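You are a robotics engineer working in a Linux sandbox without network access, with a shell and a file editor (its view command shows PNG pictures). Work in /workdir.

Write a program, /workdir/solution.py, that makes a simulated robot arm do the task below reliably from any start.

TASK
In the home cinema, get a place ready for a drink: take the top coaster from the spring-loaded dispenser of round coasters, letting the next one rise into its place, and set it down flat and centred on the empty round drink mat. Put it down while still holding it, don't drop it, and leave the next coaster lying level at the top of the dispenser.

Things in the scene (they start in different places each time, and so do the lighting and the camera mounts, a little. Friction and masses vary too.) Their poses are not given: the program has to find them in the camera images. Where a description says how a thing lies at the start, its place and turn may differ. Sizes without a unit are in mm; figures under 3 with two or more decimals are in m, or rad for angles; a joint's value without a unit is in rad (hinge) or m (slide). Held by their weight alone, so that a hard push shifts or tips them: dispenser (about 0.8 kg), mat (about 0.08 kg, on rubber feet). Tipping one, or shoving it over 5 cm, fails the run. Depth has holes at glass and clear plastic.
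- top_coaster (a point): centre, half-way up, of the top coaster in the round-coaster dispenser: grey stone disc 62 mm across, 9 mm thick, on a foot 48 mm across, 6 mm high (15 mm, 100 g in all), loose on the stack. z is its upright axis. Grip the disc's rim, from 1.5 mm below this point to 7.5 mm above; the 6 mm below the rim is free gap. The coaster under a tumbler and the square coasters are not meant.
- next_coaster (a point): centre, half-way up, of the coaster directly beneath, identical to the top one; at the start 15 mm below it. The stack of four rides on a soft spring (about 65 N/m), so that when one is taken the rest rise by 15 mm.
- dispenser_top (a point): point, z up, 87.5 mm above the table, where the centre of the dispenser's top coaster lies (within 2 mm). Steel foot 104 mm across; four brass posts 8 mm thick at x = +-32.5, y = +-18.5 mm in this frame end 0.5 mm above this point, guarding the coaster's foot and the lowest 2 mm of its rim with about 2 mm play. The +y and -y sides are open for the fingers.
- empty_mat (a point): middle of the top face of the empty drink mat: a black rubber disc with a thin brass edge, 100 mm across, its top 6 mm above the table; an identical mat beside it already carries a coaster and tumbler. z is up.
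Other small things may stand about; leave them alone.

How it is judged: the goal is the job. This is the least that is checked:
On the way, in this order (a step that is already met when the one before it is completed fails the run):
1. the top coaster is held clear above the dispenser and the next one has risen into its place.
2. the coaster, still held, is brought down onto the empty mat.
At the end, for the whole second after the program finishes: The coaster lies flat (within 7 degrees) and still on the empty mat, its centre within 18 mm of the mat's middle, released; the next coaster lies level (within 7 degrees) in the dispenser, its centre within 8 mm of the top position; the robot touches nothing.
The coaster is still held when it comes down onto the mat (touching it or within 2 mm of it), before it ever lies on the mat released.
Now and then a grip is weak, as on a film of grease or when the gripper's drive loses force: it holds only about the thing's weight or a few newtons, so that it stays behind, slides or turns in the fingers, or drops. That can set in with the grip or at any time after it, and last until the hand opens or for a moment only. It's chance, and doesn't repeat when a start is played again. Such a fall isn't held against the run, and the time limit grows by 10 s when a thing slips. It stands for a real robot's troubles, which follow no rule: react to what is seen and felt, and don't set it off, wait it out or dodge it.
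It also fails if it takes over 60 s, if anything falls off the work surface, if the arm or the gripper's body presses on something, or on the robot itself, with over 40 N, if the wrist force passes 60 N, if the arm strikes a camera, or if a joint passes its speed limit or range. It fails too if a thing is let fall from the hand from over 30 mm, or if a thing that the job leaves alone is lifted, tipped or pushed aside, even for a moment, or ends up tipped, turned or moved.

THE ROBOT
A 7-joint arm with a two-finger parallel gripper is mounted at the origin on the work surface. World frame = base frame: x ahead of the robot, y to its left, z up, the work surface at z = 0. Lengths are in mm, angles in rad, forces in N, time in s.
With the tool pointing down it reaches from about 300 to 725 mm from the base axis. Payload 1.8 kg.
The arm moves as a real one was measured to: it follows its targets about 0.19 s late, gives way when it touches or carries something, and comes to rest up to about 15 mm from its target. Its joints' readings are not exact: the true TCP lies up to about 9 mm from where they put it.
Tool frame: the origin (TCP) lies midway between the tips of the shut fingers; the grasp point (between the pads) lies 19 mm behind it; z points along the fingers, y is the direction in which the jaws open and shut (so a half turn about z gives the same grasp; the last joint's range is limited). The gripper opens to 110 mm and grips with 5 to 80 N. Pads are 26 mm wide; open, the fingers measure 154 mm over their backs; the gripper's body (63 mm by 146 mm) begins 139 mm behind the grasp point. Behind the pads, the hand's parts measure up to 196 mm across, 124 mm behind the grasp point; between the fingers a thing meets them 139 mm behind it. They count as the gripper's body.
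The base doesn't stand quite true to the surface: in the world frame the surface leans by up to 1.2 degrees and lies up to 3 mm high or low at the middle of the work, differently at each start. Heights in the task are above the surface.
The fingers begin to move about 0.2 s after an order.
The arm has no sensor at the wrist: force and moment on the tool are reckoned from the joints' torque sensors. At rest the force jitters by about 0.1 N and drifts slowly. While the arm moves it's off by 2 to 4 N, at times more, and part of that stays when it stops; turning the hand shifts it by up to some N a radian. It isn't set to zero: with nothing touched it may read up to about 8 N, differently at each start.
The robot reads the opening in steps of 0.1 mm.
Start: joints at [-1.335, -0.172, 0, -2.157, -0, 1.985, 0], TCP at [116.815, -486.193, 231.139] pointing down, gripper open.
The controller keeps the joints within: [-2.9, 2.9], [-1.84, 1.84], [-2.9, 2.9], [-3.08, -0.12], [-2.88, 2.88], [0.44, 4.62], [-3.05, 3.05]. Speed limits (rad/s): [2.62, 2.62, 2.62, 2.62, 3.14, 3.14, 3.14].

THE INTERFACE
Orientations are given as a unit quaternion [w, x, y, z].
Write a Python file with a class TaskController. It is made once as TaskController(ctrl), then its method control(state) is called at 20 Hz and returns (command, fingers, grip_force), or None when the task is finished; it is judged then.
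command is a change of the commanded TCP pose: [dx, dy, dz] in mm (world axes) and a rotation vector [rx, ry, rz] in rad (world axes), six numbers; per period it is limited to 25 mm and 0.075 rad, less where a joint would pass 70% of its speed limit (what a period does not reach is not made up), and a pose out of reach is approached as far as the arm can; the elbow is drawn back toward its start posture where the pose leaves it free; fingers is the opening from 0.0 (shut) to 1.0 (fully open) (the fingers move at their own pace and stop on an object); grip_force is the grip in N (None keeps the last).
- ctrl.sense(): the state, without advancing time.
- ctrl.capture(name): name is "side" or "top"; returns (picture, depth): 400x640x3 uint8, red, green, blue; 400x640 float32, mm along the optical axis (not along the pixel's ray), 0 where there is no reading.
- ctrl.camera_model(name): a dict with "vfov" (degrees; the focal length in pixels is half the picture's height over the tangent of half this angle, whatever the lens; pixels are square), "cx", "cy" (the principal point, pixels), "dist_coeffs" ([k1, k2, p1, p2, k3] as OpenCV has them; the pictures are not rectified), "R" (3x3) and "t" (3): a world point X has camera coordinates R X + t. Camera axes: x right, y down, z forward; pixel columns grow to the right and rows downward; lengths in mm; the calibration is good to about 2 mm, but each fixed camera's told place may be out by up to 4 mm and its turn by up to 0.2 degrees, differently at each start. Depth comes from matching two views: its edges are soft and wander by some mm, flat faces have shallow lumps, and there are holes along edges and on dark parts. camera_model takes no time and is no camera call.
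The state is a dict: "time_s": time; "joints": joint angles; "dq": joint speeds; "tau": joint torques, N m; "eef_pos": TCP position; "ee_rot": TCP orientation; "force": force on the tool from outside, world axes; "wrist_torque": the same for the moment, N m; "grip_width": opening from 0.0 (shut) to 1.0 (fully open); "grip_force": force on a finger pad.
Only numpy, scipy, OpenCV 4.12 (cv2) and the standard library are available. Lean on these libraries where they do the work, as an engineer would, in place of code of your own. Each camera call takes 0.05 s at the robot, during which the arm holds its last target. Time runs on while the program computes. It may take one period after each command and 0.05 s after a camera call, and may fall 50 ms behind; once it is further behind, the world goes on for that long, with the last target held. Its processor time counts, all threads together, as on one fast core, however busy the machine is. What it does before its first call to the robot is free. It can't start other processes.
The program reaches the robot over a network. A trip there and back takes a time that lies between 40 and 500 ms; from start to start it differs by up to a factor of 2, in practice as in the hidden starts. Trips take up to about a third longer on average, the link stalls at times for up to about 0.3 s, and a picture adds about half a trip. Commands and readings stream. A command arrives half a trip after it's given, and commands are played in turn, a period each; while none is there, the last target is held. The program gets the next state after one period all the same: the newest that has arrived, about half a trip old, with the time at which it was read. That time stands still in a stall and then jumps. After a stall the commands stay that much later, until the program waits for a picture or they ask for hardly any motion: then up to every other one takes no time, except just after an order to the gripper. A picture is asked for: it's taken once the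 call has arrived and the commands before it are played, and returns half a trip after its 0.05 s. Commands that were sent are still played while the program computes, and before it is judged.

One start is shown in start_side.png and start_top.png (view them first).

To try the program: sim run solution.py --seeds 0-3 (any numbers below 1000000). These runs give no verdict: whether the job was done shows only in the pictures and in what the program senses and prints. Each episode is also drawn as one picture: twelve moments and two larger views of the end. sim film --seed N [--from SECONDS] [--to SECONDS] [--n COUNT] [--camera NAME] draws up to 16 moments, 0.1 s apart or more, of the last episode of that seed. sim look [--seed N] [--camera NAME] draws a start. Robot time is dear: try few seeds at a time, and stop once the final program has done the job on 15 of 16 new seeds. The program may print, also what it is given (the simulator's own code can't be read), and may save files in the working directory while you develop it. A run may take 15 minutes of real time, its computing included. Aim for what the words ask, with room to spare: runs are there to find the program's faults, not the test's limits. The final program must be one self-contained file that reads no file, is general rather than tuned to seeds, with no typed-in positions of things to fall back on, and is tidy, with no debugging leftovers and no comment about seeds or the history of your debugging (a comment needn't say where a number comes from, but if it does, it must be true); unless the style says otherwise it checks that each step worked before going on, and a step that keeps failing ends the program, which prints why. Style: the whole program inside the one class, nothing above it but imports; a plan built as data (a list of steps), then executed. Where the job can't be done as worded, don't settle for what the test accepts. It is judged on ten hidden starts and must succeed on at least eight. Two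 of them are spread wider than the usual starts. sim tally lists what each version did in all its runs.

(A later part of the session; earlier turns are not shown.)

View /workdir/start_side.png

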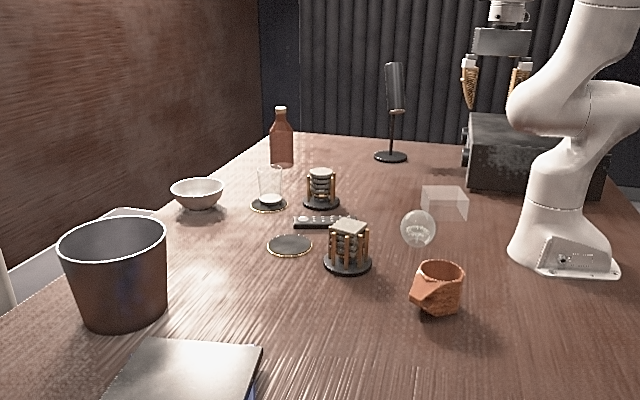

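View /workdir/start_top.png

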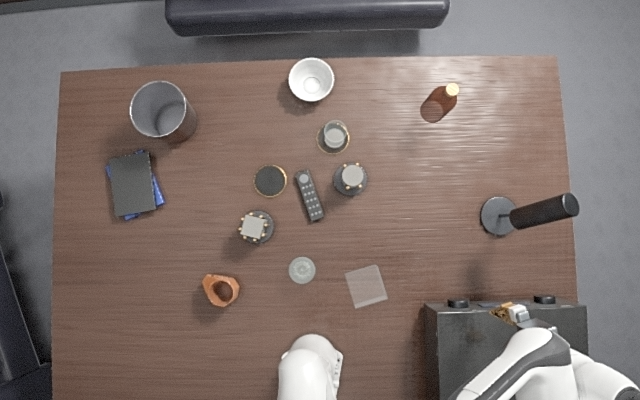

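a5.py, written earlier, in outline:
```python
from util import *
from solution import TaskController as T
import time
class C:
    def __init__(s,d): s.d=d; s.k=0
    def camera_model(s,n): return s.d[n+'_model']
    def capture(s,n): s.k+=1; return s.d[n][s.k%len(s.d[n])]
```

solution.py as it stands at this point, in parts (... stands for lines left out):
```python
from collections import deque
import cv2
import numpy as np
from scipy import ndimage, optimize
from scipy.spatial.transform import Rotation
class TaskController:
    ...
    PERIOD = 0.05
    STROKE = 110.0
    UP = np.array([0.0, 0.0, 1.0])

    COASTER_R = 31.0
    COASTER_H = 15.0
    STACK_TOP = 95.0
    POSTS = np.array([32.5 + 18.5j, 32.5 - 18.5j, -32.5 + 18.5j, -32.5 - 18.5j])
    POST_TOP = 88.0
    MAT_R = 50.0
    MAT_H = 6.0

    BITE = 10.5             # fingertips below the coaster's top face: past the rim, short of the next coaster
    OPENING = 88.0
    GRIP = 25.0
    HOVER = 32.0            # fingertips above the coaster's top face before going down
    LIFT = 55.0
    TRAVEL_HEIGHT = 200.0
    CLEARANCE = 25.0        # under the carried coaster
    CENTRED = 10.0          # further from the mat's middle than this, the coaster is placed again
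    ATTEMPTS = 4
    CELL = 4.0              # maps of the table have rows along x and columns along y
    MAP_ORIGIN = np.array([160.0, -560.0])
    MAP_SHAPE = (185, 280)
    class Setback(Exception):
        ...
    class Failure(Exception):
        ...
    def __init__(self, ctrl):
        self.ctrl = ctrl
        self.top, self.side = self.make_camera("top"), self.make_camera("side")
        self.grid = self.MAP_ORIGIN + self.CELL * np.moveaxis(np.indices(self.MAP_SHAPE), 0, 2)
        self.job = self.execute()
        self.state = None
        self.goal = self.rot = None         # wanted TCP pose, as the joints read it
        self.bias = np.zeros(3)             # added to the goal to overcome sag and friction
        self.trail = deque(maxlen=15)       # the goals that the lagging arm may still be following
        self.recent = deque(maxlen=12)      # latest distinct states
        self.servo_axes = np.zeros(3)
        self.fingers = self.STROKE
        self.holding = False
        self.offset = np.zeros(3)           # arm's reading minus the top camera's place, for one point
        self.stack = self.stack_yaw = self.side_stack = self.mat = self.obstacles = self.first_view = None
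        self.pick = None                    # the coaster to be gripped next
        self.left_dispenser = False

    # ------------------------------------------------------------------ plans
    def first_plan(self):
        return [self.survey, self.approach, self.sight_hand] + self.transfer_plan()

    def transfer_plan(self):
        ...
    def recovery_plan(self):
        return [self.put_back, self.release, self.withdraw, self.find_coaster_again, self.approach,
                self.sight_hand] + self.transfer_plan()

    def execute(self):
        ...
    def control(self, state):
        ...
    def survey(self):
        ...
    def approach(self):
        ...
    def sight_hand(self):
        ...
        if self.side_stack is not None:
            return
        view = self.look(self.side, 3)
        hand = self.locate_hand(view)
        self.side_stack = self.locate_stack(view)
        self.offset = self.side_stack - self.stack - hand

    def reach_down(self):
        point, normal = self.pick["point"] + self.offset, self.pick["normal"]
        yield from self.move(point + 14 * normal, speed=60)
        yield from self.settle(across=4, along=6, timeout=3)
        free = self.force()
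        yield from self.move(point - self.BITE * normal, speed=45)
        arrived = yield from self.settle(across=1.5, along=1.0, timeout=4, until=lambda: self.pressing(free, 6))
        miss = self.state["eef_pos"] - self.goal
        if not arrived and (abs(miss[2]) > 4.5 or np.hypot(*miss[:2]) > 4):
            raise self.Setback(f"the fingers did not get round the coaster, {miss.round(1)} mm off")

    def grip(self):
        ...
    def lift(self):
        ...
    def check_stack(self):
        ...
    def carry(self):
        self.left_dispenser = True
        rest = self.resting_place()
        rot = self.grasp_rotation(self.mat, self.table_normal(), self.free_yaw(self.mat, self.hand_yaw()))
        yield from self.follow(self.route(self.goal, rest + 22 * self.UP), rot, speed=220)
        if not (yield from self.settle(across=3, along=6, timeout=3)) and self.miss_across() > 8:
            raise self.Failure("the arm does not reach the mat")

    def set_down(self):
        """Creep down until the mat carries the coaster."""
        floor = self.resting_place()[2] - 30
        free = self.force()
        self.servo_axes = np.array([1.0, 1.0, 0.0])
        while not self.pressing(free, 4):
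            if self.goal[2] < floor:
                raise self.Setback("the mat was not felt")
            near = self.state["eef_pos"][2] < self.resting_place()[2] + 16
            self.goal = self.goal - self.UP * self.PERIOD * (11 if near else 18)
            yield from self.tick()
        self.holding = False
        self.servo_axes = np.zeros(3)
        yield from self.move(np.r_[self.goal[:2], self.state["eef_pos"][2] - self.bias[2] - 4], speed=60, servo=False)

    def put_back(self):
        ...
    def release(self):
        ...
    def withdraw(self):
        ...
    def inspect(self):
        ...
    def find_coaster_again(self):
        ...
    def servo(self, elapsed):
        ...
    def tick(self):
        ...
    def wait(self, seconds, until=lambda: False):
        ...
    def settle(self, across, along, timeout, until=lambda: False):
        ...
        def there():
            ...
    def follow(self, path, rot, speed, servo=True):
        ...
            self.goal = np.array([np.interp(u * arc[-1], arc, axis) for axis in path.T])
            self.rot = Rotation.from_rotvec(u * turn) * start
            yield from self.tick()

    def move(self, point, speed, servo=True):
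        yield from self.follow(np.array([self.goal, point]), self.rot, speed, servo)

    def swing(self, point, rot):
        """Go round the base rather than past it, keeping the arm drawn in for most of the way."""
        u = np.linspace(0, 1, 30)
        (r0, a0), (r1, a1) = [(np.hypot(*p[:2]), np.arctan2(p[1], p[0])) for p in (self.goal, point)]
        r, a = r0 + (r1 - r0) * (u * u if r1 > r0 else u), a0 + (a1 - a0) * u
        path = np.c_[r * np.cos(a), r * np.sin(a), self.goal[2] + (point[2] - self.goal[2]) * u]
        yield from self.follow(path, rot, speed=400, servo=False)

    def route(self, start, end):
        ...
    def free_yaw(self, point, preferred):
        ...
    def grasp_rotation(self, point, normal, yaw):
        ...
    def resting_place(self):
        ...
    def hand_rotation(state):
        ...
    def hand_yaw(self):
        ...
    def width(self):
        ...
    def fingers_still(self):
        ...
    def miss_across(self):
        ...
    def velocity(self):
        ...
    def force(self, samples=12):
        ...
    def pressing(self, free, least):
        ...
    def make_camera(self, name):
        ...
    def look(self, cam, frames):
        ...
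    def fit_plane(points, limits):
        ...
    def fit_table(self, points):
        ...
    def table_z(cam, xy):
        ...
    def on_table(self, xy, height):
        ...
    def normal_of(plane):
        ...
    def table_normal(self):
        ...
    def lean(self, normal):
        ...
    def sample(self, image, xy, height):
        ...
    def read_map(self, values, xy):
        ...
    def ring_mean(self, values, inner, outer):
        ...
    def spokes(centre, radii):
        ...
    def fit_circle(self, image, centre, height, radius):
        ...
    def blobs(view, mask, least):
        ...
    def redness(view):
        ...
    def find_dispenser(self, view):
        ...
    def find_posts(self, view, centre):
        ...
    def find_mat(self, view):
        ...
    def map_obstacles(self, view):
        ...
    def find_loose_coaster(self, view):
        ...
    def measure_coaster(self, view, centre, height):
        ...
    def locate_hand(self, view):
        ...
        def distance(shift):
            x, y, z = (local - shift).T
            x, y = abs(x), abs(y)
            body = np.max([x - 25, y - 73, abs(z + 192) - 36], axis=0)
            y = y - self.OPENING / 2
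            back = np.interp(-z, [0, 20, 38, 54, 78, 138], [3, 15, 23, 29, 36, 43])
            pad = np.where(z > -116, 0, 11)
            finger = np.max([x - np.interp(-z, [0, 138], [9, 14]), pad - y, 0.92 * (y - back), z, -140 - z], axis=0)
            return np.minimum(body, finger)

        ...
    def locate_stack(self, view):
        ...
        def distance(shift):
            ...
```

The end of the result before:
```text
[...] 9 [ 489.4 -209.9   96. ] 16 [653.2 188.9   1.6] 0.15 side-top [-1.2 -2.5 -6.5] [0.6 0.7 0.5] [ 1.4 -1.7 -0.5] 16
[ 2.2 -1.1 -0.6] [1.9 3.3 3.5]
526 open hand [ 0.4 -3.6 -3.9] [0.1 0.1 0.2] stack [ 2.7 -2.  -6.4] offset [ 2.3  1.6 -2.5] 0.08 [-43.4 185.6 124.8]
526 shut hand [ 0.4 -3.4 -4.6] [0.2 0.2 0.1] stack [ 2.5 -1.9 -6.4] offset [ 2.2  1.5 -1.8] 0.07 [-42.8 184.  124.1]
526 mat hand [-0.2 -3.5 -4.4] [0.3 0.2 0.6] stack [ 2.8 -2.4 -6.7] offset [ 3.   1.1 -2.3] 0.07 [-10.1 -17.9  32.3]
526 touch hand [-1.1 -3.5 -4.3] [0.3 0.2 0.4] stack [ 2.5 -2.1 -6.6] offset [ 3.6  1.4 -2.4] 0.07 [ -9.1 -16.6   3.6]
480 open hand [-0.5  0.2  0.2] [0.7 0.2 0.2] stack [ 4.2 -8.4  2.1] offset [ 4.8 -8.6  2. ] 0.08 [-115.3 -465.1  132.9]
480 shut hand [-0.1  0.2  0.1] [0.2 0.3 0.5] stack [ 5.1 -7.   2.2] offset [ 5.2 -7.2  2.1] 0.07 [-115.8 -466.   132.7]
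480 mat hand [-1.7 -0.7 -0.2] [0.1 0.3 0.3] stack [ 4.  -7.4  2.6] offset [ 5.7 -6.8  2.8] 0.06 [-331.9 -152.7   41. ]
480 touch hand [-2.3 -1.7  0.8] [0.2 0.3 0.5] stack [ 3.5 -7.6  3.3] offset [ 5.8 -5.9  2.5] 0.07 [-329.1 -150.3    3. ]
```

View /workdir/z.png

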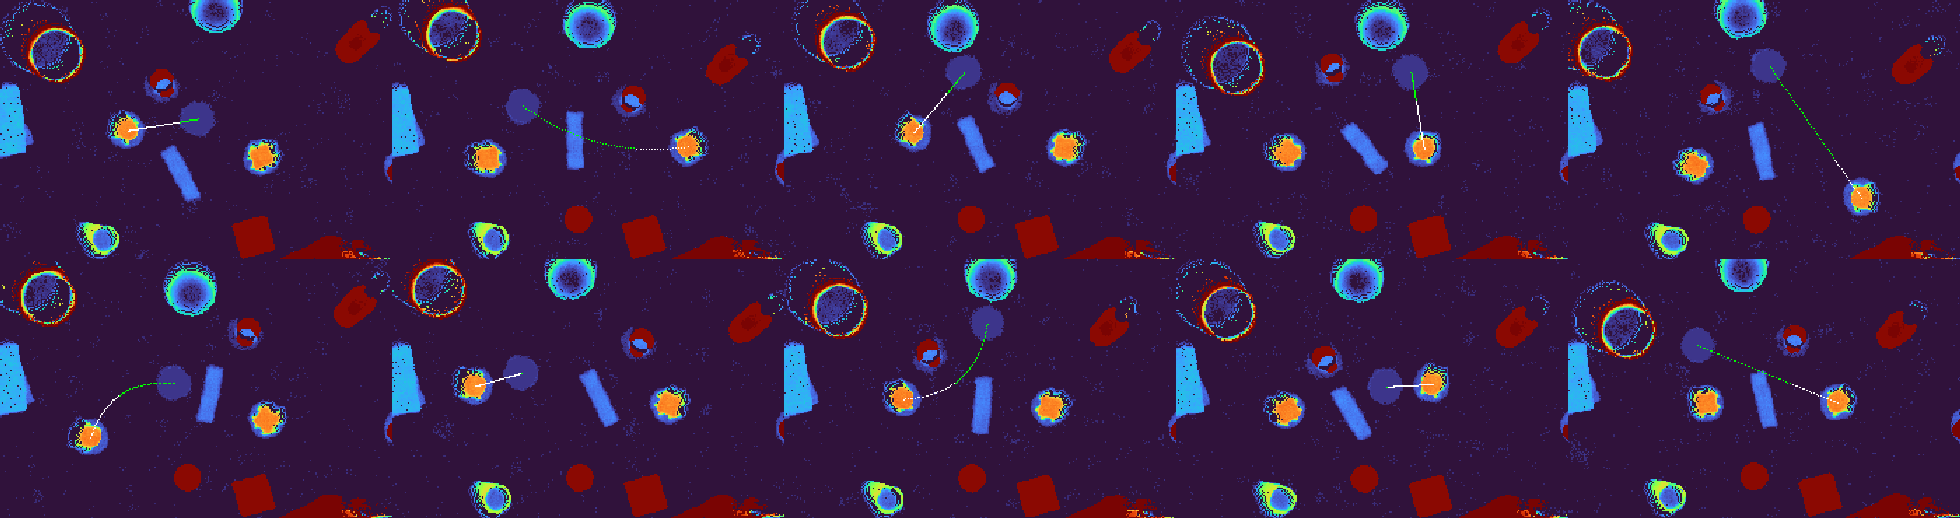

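```bash
cd /workdir; python3 - <<'E'
from a5 import *
for i in range(10):
    p=T(C(load(i))); p.survey(); o=[]
    for v,c in ((p.first_view,p.stack),(lambda v:(v,p.locate_stack(v)))(p.look(p.side,3))):
        r=np.linalg.norm(v['points'][...,:2]-c[:2],axis=2); h=v['height']
        o+=[np.median(h[(r>42)&(r<47)&(h>5)&(h<17)]), np.nanmedian(h[(r>62)&(r<90)&(abs(h)<5)]), np.median(h[(r<20)&(h>85)]), c[2]-p.table_z(v['cam'],c)]
    print(np.array(o))
E
python3 - <<'E'
s=open('/workdir/solution.py').read()
s=s.replace("return [self.survey, self.approach, self.sight_hand] + self.transfer_plan()","return [self.survey, self.approach, self.sight_hand, self.feel_foot] + self.transfer_plan()")
s=s.replace("""self.find_coaster_again, self.approach,
                self.sight_hand] + self.transfer_plan()""","""self.find_coaster_again, self.approach,
                self.sight_hand, self.feel_foot] + self.transfer_plan()""")
s=s.replace("    MAT_R = 50.0","    FOOT_H = 12.0\n    MAT_R = 50.0")
s=s.replace("        self.left_dispenser = False\n\n","        self.left_dispenser = self.height_felt = False\n\n")
s=s.replace("abs(z + 192) - 36]","abs(z + 194.5) - 36.5]").replace("[0, 20, 38, 54, 78, 138], [3, 15, 23, 29, 36, 43]","[0, 23, 41, 57, 81, 141], [2, 15, 23, 29, 36, 43]").replace("z > -116","z > -119").replace("-140 - z","-143 - z")
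s=s.replace('''    def reach_down(self):
        point, normal = self.pick["point"] + self.offset, self.pick["normal"]
        yield from self.move(point + 14 * normal, speed=60)
        yield from self.settle(across=4, along=6, timeout=3)
''','''    def feel_foot(self):
        """Go down astride the stack until the fingertips touch the dispenser's foot: that fixes the height."""
        if self.height_felt or not self.pick["stacked"]:
            return
        normal = self.table_normal()
        foot = self.stack + self.offset - (self.STACK_TOP - self.FOOT_H) * normal
        yield from self.move(self.stack + self.offset + 20 * normal, speed=60)
        yield from self.settle(across=4, along=8, timeout=3)
        yield from self.move(foot + 10 * normal, speed=100)
        yield from self.creep_down(foot[2])
        error = self.state["eef_pos"][2] - foot[2]
        self.felt = error
        if abs(error) > 8:
            raise self.Setback(f"the fingers met something {error:.0f} mm from the dispenser's foot")
        self.offset[2] += error
        self.height_felt = True

    def reach_down(self):
        point, normal = self.pick["point"] + self.offset, self.pick["normal"]
        if self.goal[2] > point[2]:
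            yield from self.move(point + 14 * normal, speed=60)
            yield from self.settle(across=4, along=6, timeout=3)
''')
s=s.replace('''        yield from self.move(point - self.BITE * normal, speed=45)
''','''        yield from self.move(point - self.BITE * normal, speed=80)
''')
a=s.index("    def set_down"); b=s.index("        self.holding = False\n        self.servo_axes = np.zeros(3)\n        yield from self.move(np.r_")
s=s[:a]+'''    def set_down(self):
        yield from self.creep_down(self.resting_place()[2])
'''+s[b:]
s=s.replace('''    def swing(self''','''    def creep_down(self, expected):
        """Go down slowly until the hand is borne by something, which is expected at about that height."""
        self.servo_axes = np.array([1.0, 1.0, 0.0])
        free = self.force()
        while not self.pressing(free, 4):
            if self.goal[2] < expected - 30:
                raise self.Setback("nothing was felt under the hand")
            near = self.state["eef_pos"][2] < expected + 16
            self.goal = self.goal - self.UP * self.PERIOD * (11 if near else 18)
            yield from self.tick()

    def swing(self''')
open('/workdir/solution.py','w').write(s)
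E
cat > dbg_tail.py <<'E'

import pickle
np.set_printoptions(precision=1,suppress=True,linewidth=200)
Base=TaskController
class TaskController(Base):
    def __init__(s,ctrl):
        s.log=[]; s.views=[]; s.tag=''
        super().__init__(ctrl)
        for f in set(s.first_plan()+s.recovery_plan()): setattr(s,f.__name__,s.wrap(f))
    def wrap(s,f):
        def g():
            s.tag=f.__name__
            yield from f() or ()
            st=s.state
            print('%5.1f %-12s'%(st['time_s'],f.__name__),'goal',s.goal,'err',st['eef_pos']-s.goal,'bias',s.bias,'F',st['force'],'w %.1f'%s.width(), ('off %s'%s.offset if s.tag in('sight_hand','feel_foot') else ''), ('dz %.1f'%(st['eef_pos']-s.resting_place())[2] if s.tag=='set_down' else ''))
        g.__name__=f.__name__; return g
    def look(s,cam,n):
        v=super().look(cam,n); s.views.append(dict(tag=s.tag,name=cam['name'],rgb=v['rgb'].astype('u1'),points=v['points'].astype('f4'),height=v['height'],valid=v['valid'],states=v['states'])); return v
    def hook(s,r): return r
    def control(s,st):
        r=super().control(st)
        s.log.append(dict(st,goal=s.goal.copy(),bias=s.bias.copy(),tag=s.tag,fingers=s.fingers))
        if r is None:
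            n='%d_%d'%tuple(s.stack[:2]) if s.stack is not None else 'none'; print('log',n)
            pickle.dump(dict(log=s.log,views=s.views,models={k:s.ctrl.camera_model(k) for k in('top','side')},stack=s.stack,mat=s.mat,offset=s.offset,side_stack=s.side_stack,yaw=s.stack_yaw),open('/workdir/data/r_%s.pkl'%n,'wb')); return None
        return s.hook(r)
E
cat solution.py dbg_tail.py > dbg.py; sim run dbg.py --seeds 0-2
```

```text
[11.4  0.5 93.9 95.  12.6  0.3 93.3 93.4]
[11.2 -0.3 95.  95.  14.4  0.8 94.6 94.5]
[12.  -0.2 94.4 95.  13.1  0.  95.6 95.4]
[12.  -0.2 94.8 95.  12.3  0.2 92.2 92.7]
[11.6  0.2 93.5 95.  11.4  0.3 94.2 93.9]
[12.  -0.2 95.  95.  13.5  0.1 95.3 95.1]
[11.5 -0.6 92.7 95.  13.3  0.  94.4 94.2]
[11.8  0.1 96.2 95.  11.4  0.7 95.5 95.5]
[11.9 -0.2 93.9 95.  11.5 -1.  93.4 93.5]
[11.9 -0.3 94.7 95.  11.5 -0.6 94.7 94.4]
seed 0: ran (27.75 s, 0.25 s of it while the program computed)
  peaks (forces smoothed over 0.04 s; joint_speed as a share of its limit): {'wrist_N': 6.74, 'joint_speed': 0.33}
  printed:
      0.0 survey       goal [ 117.1 -486.7  232. ] err [0. 0. 0.] bias [0. 0. 0.] F [ 2.1  2.4 -4. ] w 109.9  
      5.4 approach     goal [527.1 194.8 131.2] err [ 0.3  0.8 -4.5] bias [ 2.8 -1.3  0.8] F [-4.3  1.  -3.3] w 88.0  
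      5.4 sight_hand   goal [527.1 194.8 131.2] err [ 0.3  0.8 -4.5] bias [ 2.8 -1.3  0.8] F [-4.3  1.  -3.3] w 88.0 off [2.6 1.3 1.1] 
      9.4 feel_foot    goal [529.5 197.1  10.7] err [ 1.2 -1.7 10.1] bias [0.8 0.8 0.9] F [-5.3  0.5  0.7] w 88.0 off [2.6 1.3 4.7] 
     13.2 reach_down   goal [529.7 196.5  93.3] err [ 0.3 -0.2  0.8] bias [-14.1  -0.3   4.8] F [-2.6  2.  -5. ] w 88.0  
     14.2 grip         goal [529.7 196.5  93.3] err [-1.2 -0.5  0.5] bias [-14.1  -0.3   4.8] F [-3.7  1.7 -4.6] w 58.5  
     15.7 lift         goal [529.7 196.5 148.3] err [-2.7 -0.9 -1.4] bias [-8.2  3.1  4.8] F [-2.   1.7 -6.7] w 58.5  
     15.7 check_stack  goal [529.7 196.5 148.3] err [-2.7 -0.9 -1.4] bias [-8.2  3.1  4.8] F [-2.   1.7 -6.7] w 58.5  
     19.4 carry        goal [562.8  -5.6  39.2] err [-1.2  2.7  0.1] bias [ 6.5  2.  -0.7] F [-4.4  1.6 -6.2] w 58.5  
     21.6 set_down     goal [562.8  -5.6  16.2] err [0.5 0.1 3.2] bias [ 5.7 -0.1 -0.7] F [-5.4  1.8 -0.5] w 58.5  dz 2.2
     22.3 release      goal [562.8  -5.6  16.2] err [1.6 0.9 2.3] bias [ 5.7 -0.1 -0.7] F [-3.8  2.3 -4. ] w 82.2  
     25.5 withdraw     goal [ 270. -190.  220.] err [14.2 -0.8  1.2] bias [ 2.5  3.6 -2.4] F [-3.8  1.3 -3.3] w 88.0  
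    the coaster is 2.2 mm from the middle of the mat
     25.5 inspect      goal [ 270. -190.  220.] err [14.2 -0.8  1.2] bias [ 2.5  3.6 -2.4] F [-3.8  1.3 -3.3] w 88.0  
    done: the coaster lies on the mat and the next one has risen
    log 527_195
seed 1: ran (32.93 s, 0.16 s of it while the program computed)
  peaks (forces smoothed over 0.04 s; joint_speed as a share of its limit): {'wrist_N': 7.51, 'joint_speed': 0.43}
  printed:
      0.0 survey       goal [ 117.  -486.7  232. ] err [0. 0. 0.] bias [0. 0. 0.] F [-0.1 -3.5 -1.1] w 109.9  
      4.4 approach     goal [ 481.4 -284.8  123.5] err [ 2.6  1.5 -4.2] bias [-0.2 -5.8  0.5] F [-0.4  4.3 -1.3] w 88.0  
      4.4 sight_hand   goal [ 481.4 -284.8  123.5] err [ 2.6  1.5 -4.2] bias [-0.2 -5.8  0.5] F [-0.4  4.3 -1.3] w 88.0 off [ 5.1 -8.2  3.1] 
      9.2 feel_foot    goal [ 484.7 -292.7    7.2] err [ 1.2 -0.2 10.3] bias [-2.8 -3.4 -1.5] F [-0.6  5.   4.9] w 88.0 off [ 5.1 -8.2  8.9] 
     13.7 reach_down   goal [ 485.8 -292.9   89.9] err [-0.1 -0.2  1. ] bias [-4.7  3.4  6.4] F [ 0.7  4.1 -0.7] w 88.0  
     14.8 grip         goal [ 485.8 -292.9   89.9] err [ 0.2 -0.2  1.3] bias [-4.7  3.4  6.4] F [ 0.8  4.7 -1.4] w 58.5  
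     16.3 lift         goal [ 485.8 -292.9  144.9] err [-0.1 -0.4  0.2] bias [-4.5  4.7  6.2] F [-0.1  3.6 -2.6] w 58.5  
     16.3 check_stack  goal [ 485.8 -292.9  144.9] err [-0.1 -0.4  0.2] bias [-4.5  4.7  6.2] F [-0.1  3.6 -2.6] w 58.5  
     23.5 carry        goal [602.1 176.5  37.2] err [5.1 1.6 0.9] bias [-8.3  0.1  7.6] F [ 0.8  4.7 -1.7] w 58.5  
     26.8 set_down     goal [602.1 176.5   3.7] err [-5.4  0.3 11.5] bias [4.  6.2 7.6] F [-2.3  2.2  4.5] w 58.5  dz 0.1
     27.7 release      goal [602.1 176.5   3.7] err [-0.2  1.6 10.5] bias [4.  6.2 7.6] F [-0.3  3.4 -1.5] w 82.2  
     30.8 withdraw     goal [270. 190. 220.] err [13.9  6.1  9.8] bias [4.5 3.  4.1] F [ 1.3  4.6 -0.4] w 88.0  
    the coaster is 6.2 mm from the middle of the mat
     30.8 inspect      goal [270. 190. 220.] err [13.9  6.1  9.8] bias [4.5 3.  4.1] F [ 1.3  4.6 -0.4] w 88.0  
    done: the coaster lies on the mat and the next one has risen
    log 480_-284
seed 2: ran (33.32 s, 0.22 s of it while the program computed)
  peaks (forces smoothed over 0.04 s; joint_speed as a share of its limit): {'wrist_N': 9.09, 'joint_speed': 0.35}
  printed:
      0.0 survey       goal [ 117.1 -486.7  232. ] err [0. 0. 0.] bias [0. 0. 0.] F [-0.2 -0.4 -3.7] w 109.9  
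      6.1 approach     goal [390.7 301.1 132.2] err [-4.4 -1.6 -1.4] bias [-0.2 -0.6  0.9] F [-0.4  1.2 -2.7] w 88.0  
      6.1 sight_hand   goal [390.7 301.1 132.2] err [-4.4 -1.6 -1.4] bias [-0.2 -0.6  0.9] F [-0.4  1.2 -2.7] w 88.0 off [1.  1.1 0.2] 
     11.4 feel_foot    goal [392.  303.8   6.6] err [ 0.1 -0.4 12.1] bias [ 0.2  0.5 -1. ] F [-1.3 -2.   1.7] w 88.0 off [1.  1.1 1.5] 
     16.9 reach_down   goal [391.8 302.8  91.2] err [-0.8 -0.7  1.1] bias [-9.3 -2.4  1.9] F [ 0.   1.5 -3.7] w 88.0  
     18.1 grip         goal [391.8 302.8  91.2] err [-0.9 -0.7  1.1] bias [-9.3 -2.4  1.9] F [ 0.1  1.5 -4.1] w 58.5  
     19.7 lift         goal [391.8 302.8 146.2] err [-0.3 -0.  -5.8] bias [-6.   0.1  2.1] F [-0.4 -0.1 -5.7] w 58.5  
     19.7 check_stack  goal [391.8 302.8 146.2] err [-0.3 -0.  -5.8] bias [-6.   0.1  2.1] F [-0.4 -0.1 -5.7] w 58.5  
     24.2 carry        goal [545.2  61.3  36.1] err [-0.4  2.9 -0. ] bias [-1.1  1.6  0.3] F [ 0.6  1.  -2.7] w 58.5  
     26.9 set_down     goal [545.2  61.3  12.1] err [-0.9 -0.2  4.2] bias [ 3.7 -0.3  0.3] F [-2.7 -2.2  4.3] w 58.5  dz 2.2
     27.7 release      goal [545.2  61.3  12.1] err [0.2 1.5 3.2] bias [ 3.7 -0.3  0.3] F [ 0.1 -0.4 -2.5] w 84.0  
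     30.9 withdraw     goal [270. 190. 220.] err [10.2 -1.5  0.4] bias [ 1.4 -3.  -1.7] F [ 0.8 -0.3 -3.4] w 88.0  
    the coaster is 1.3 mm from the middle of the mat
     30.9 inspect      goal [270. 190. 220.] err [10.2 -1.5  0.4] bias [ 1.4 -3.  -1.7] F [ 0.8 -0.3 -3.4] w 88.0  
    done: the coaster lies on the mat and the next one has risen
    log 390_301
seed 0 drawn, picture: /workdir/pics/film_15_0.png
seed 1 drawn, picture: /workdir/pics/film_15_1.png
seed 2 drawn, picture: /workdir/pics/film_15_2.png
3 run
```

View /workdir/pics/film_15_1.png

```bash
cd /workdir; cat > plot.py <<'E'
import sys,pickle,numpy as np,cv2
rows=[]
for n in sys.argv[1:]:
    d=pickle.load(open('data/r_%s.pkl'%n,'rb')); L=d['log']; t=np.array([l['time_s'] for l in L]); S=1800/t[-1]
    def panel(Y,sc,cols):
        im=np.full((200,1800,3),255,'u1')
        for g in range(-15,16,5): cv2.line(im,(0,int(100-g*sc)),(1800,int(100-g*sc)),(150,150,150) if g==0 else (225,225,225))
        for k in range(1,len(L)):
            if L[k]['tag']!=L[k-1]['tag']:
                cv2.line(im,(int(t[k]*S),0),(int(t[k]*S),200),(180,180,180)); cv2.putText(im,L[k]['tag']+' %.0f'%t[k],(int(t[k]*S),12+12*(k%3)),0,.4,(0,0,0))
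        for y,c in zip(Y.T,cols): cv2.polylines(im,[np.c_[t*S,np.clip(100-y*sc,-5,205)].astype('i4')],False,c)
        return im
    cols=[(0,0,255),(0,160,0),(255,0,0),(0,0,0)]
    rows.append(panel(np.array([l['eef_pos']-l['goal'] for l in L]),6,cols))
    rows.append(panel(np.array([[*(l['force']-L[0]['force']),l['grip_force']/2] for l in L]),6,cols))
cv2.imwrite('z.png',np.vstack(rows))
E
python3 plot.py 527_195 480_-284 390_301; sim film --seed 0 --from 8.5 --to 16 --n 12
```

View /workdir/z.png

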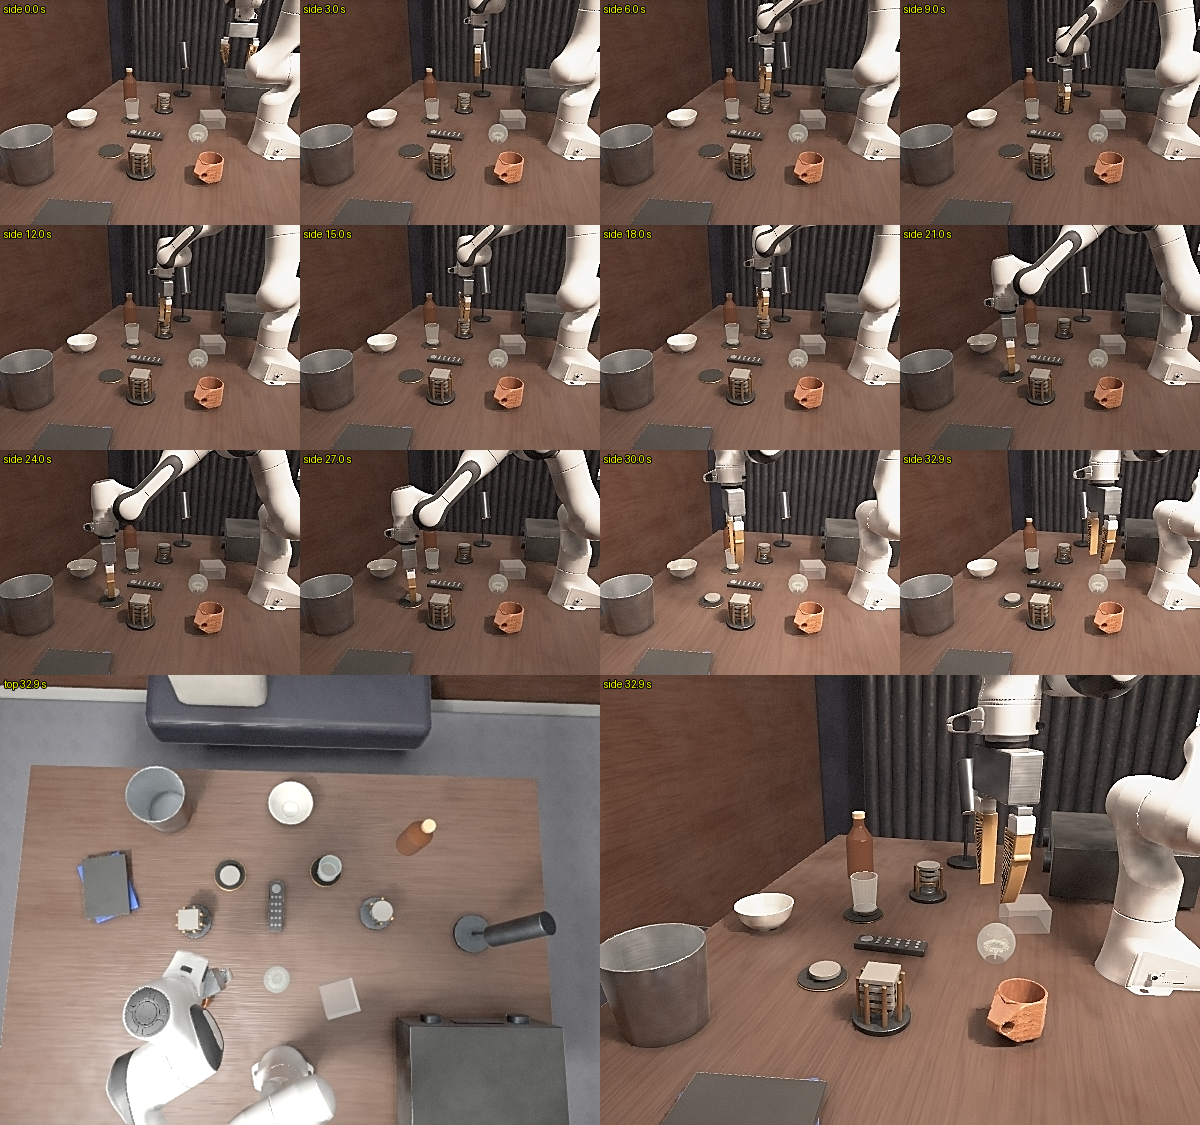

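```text
picture: /workdir/pics/part_0_0.png
```

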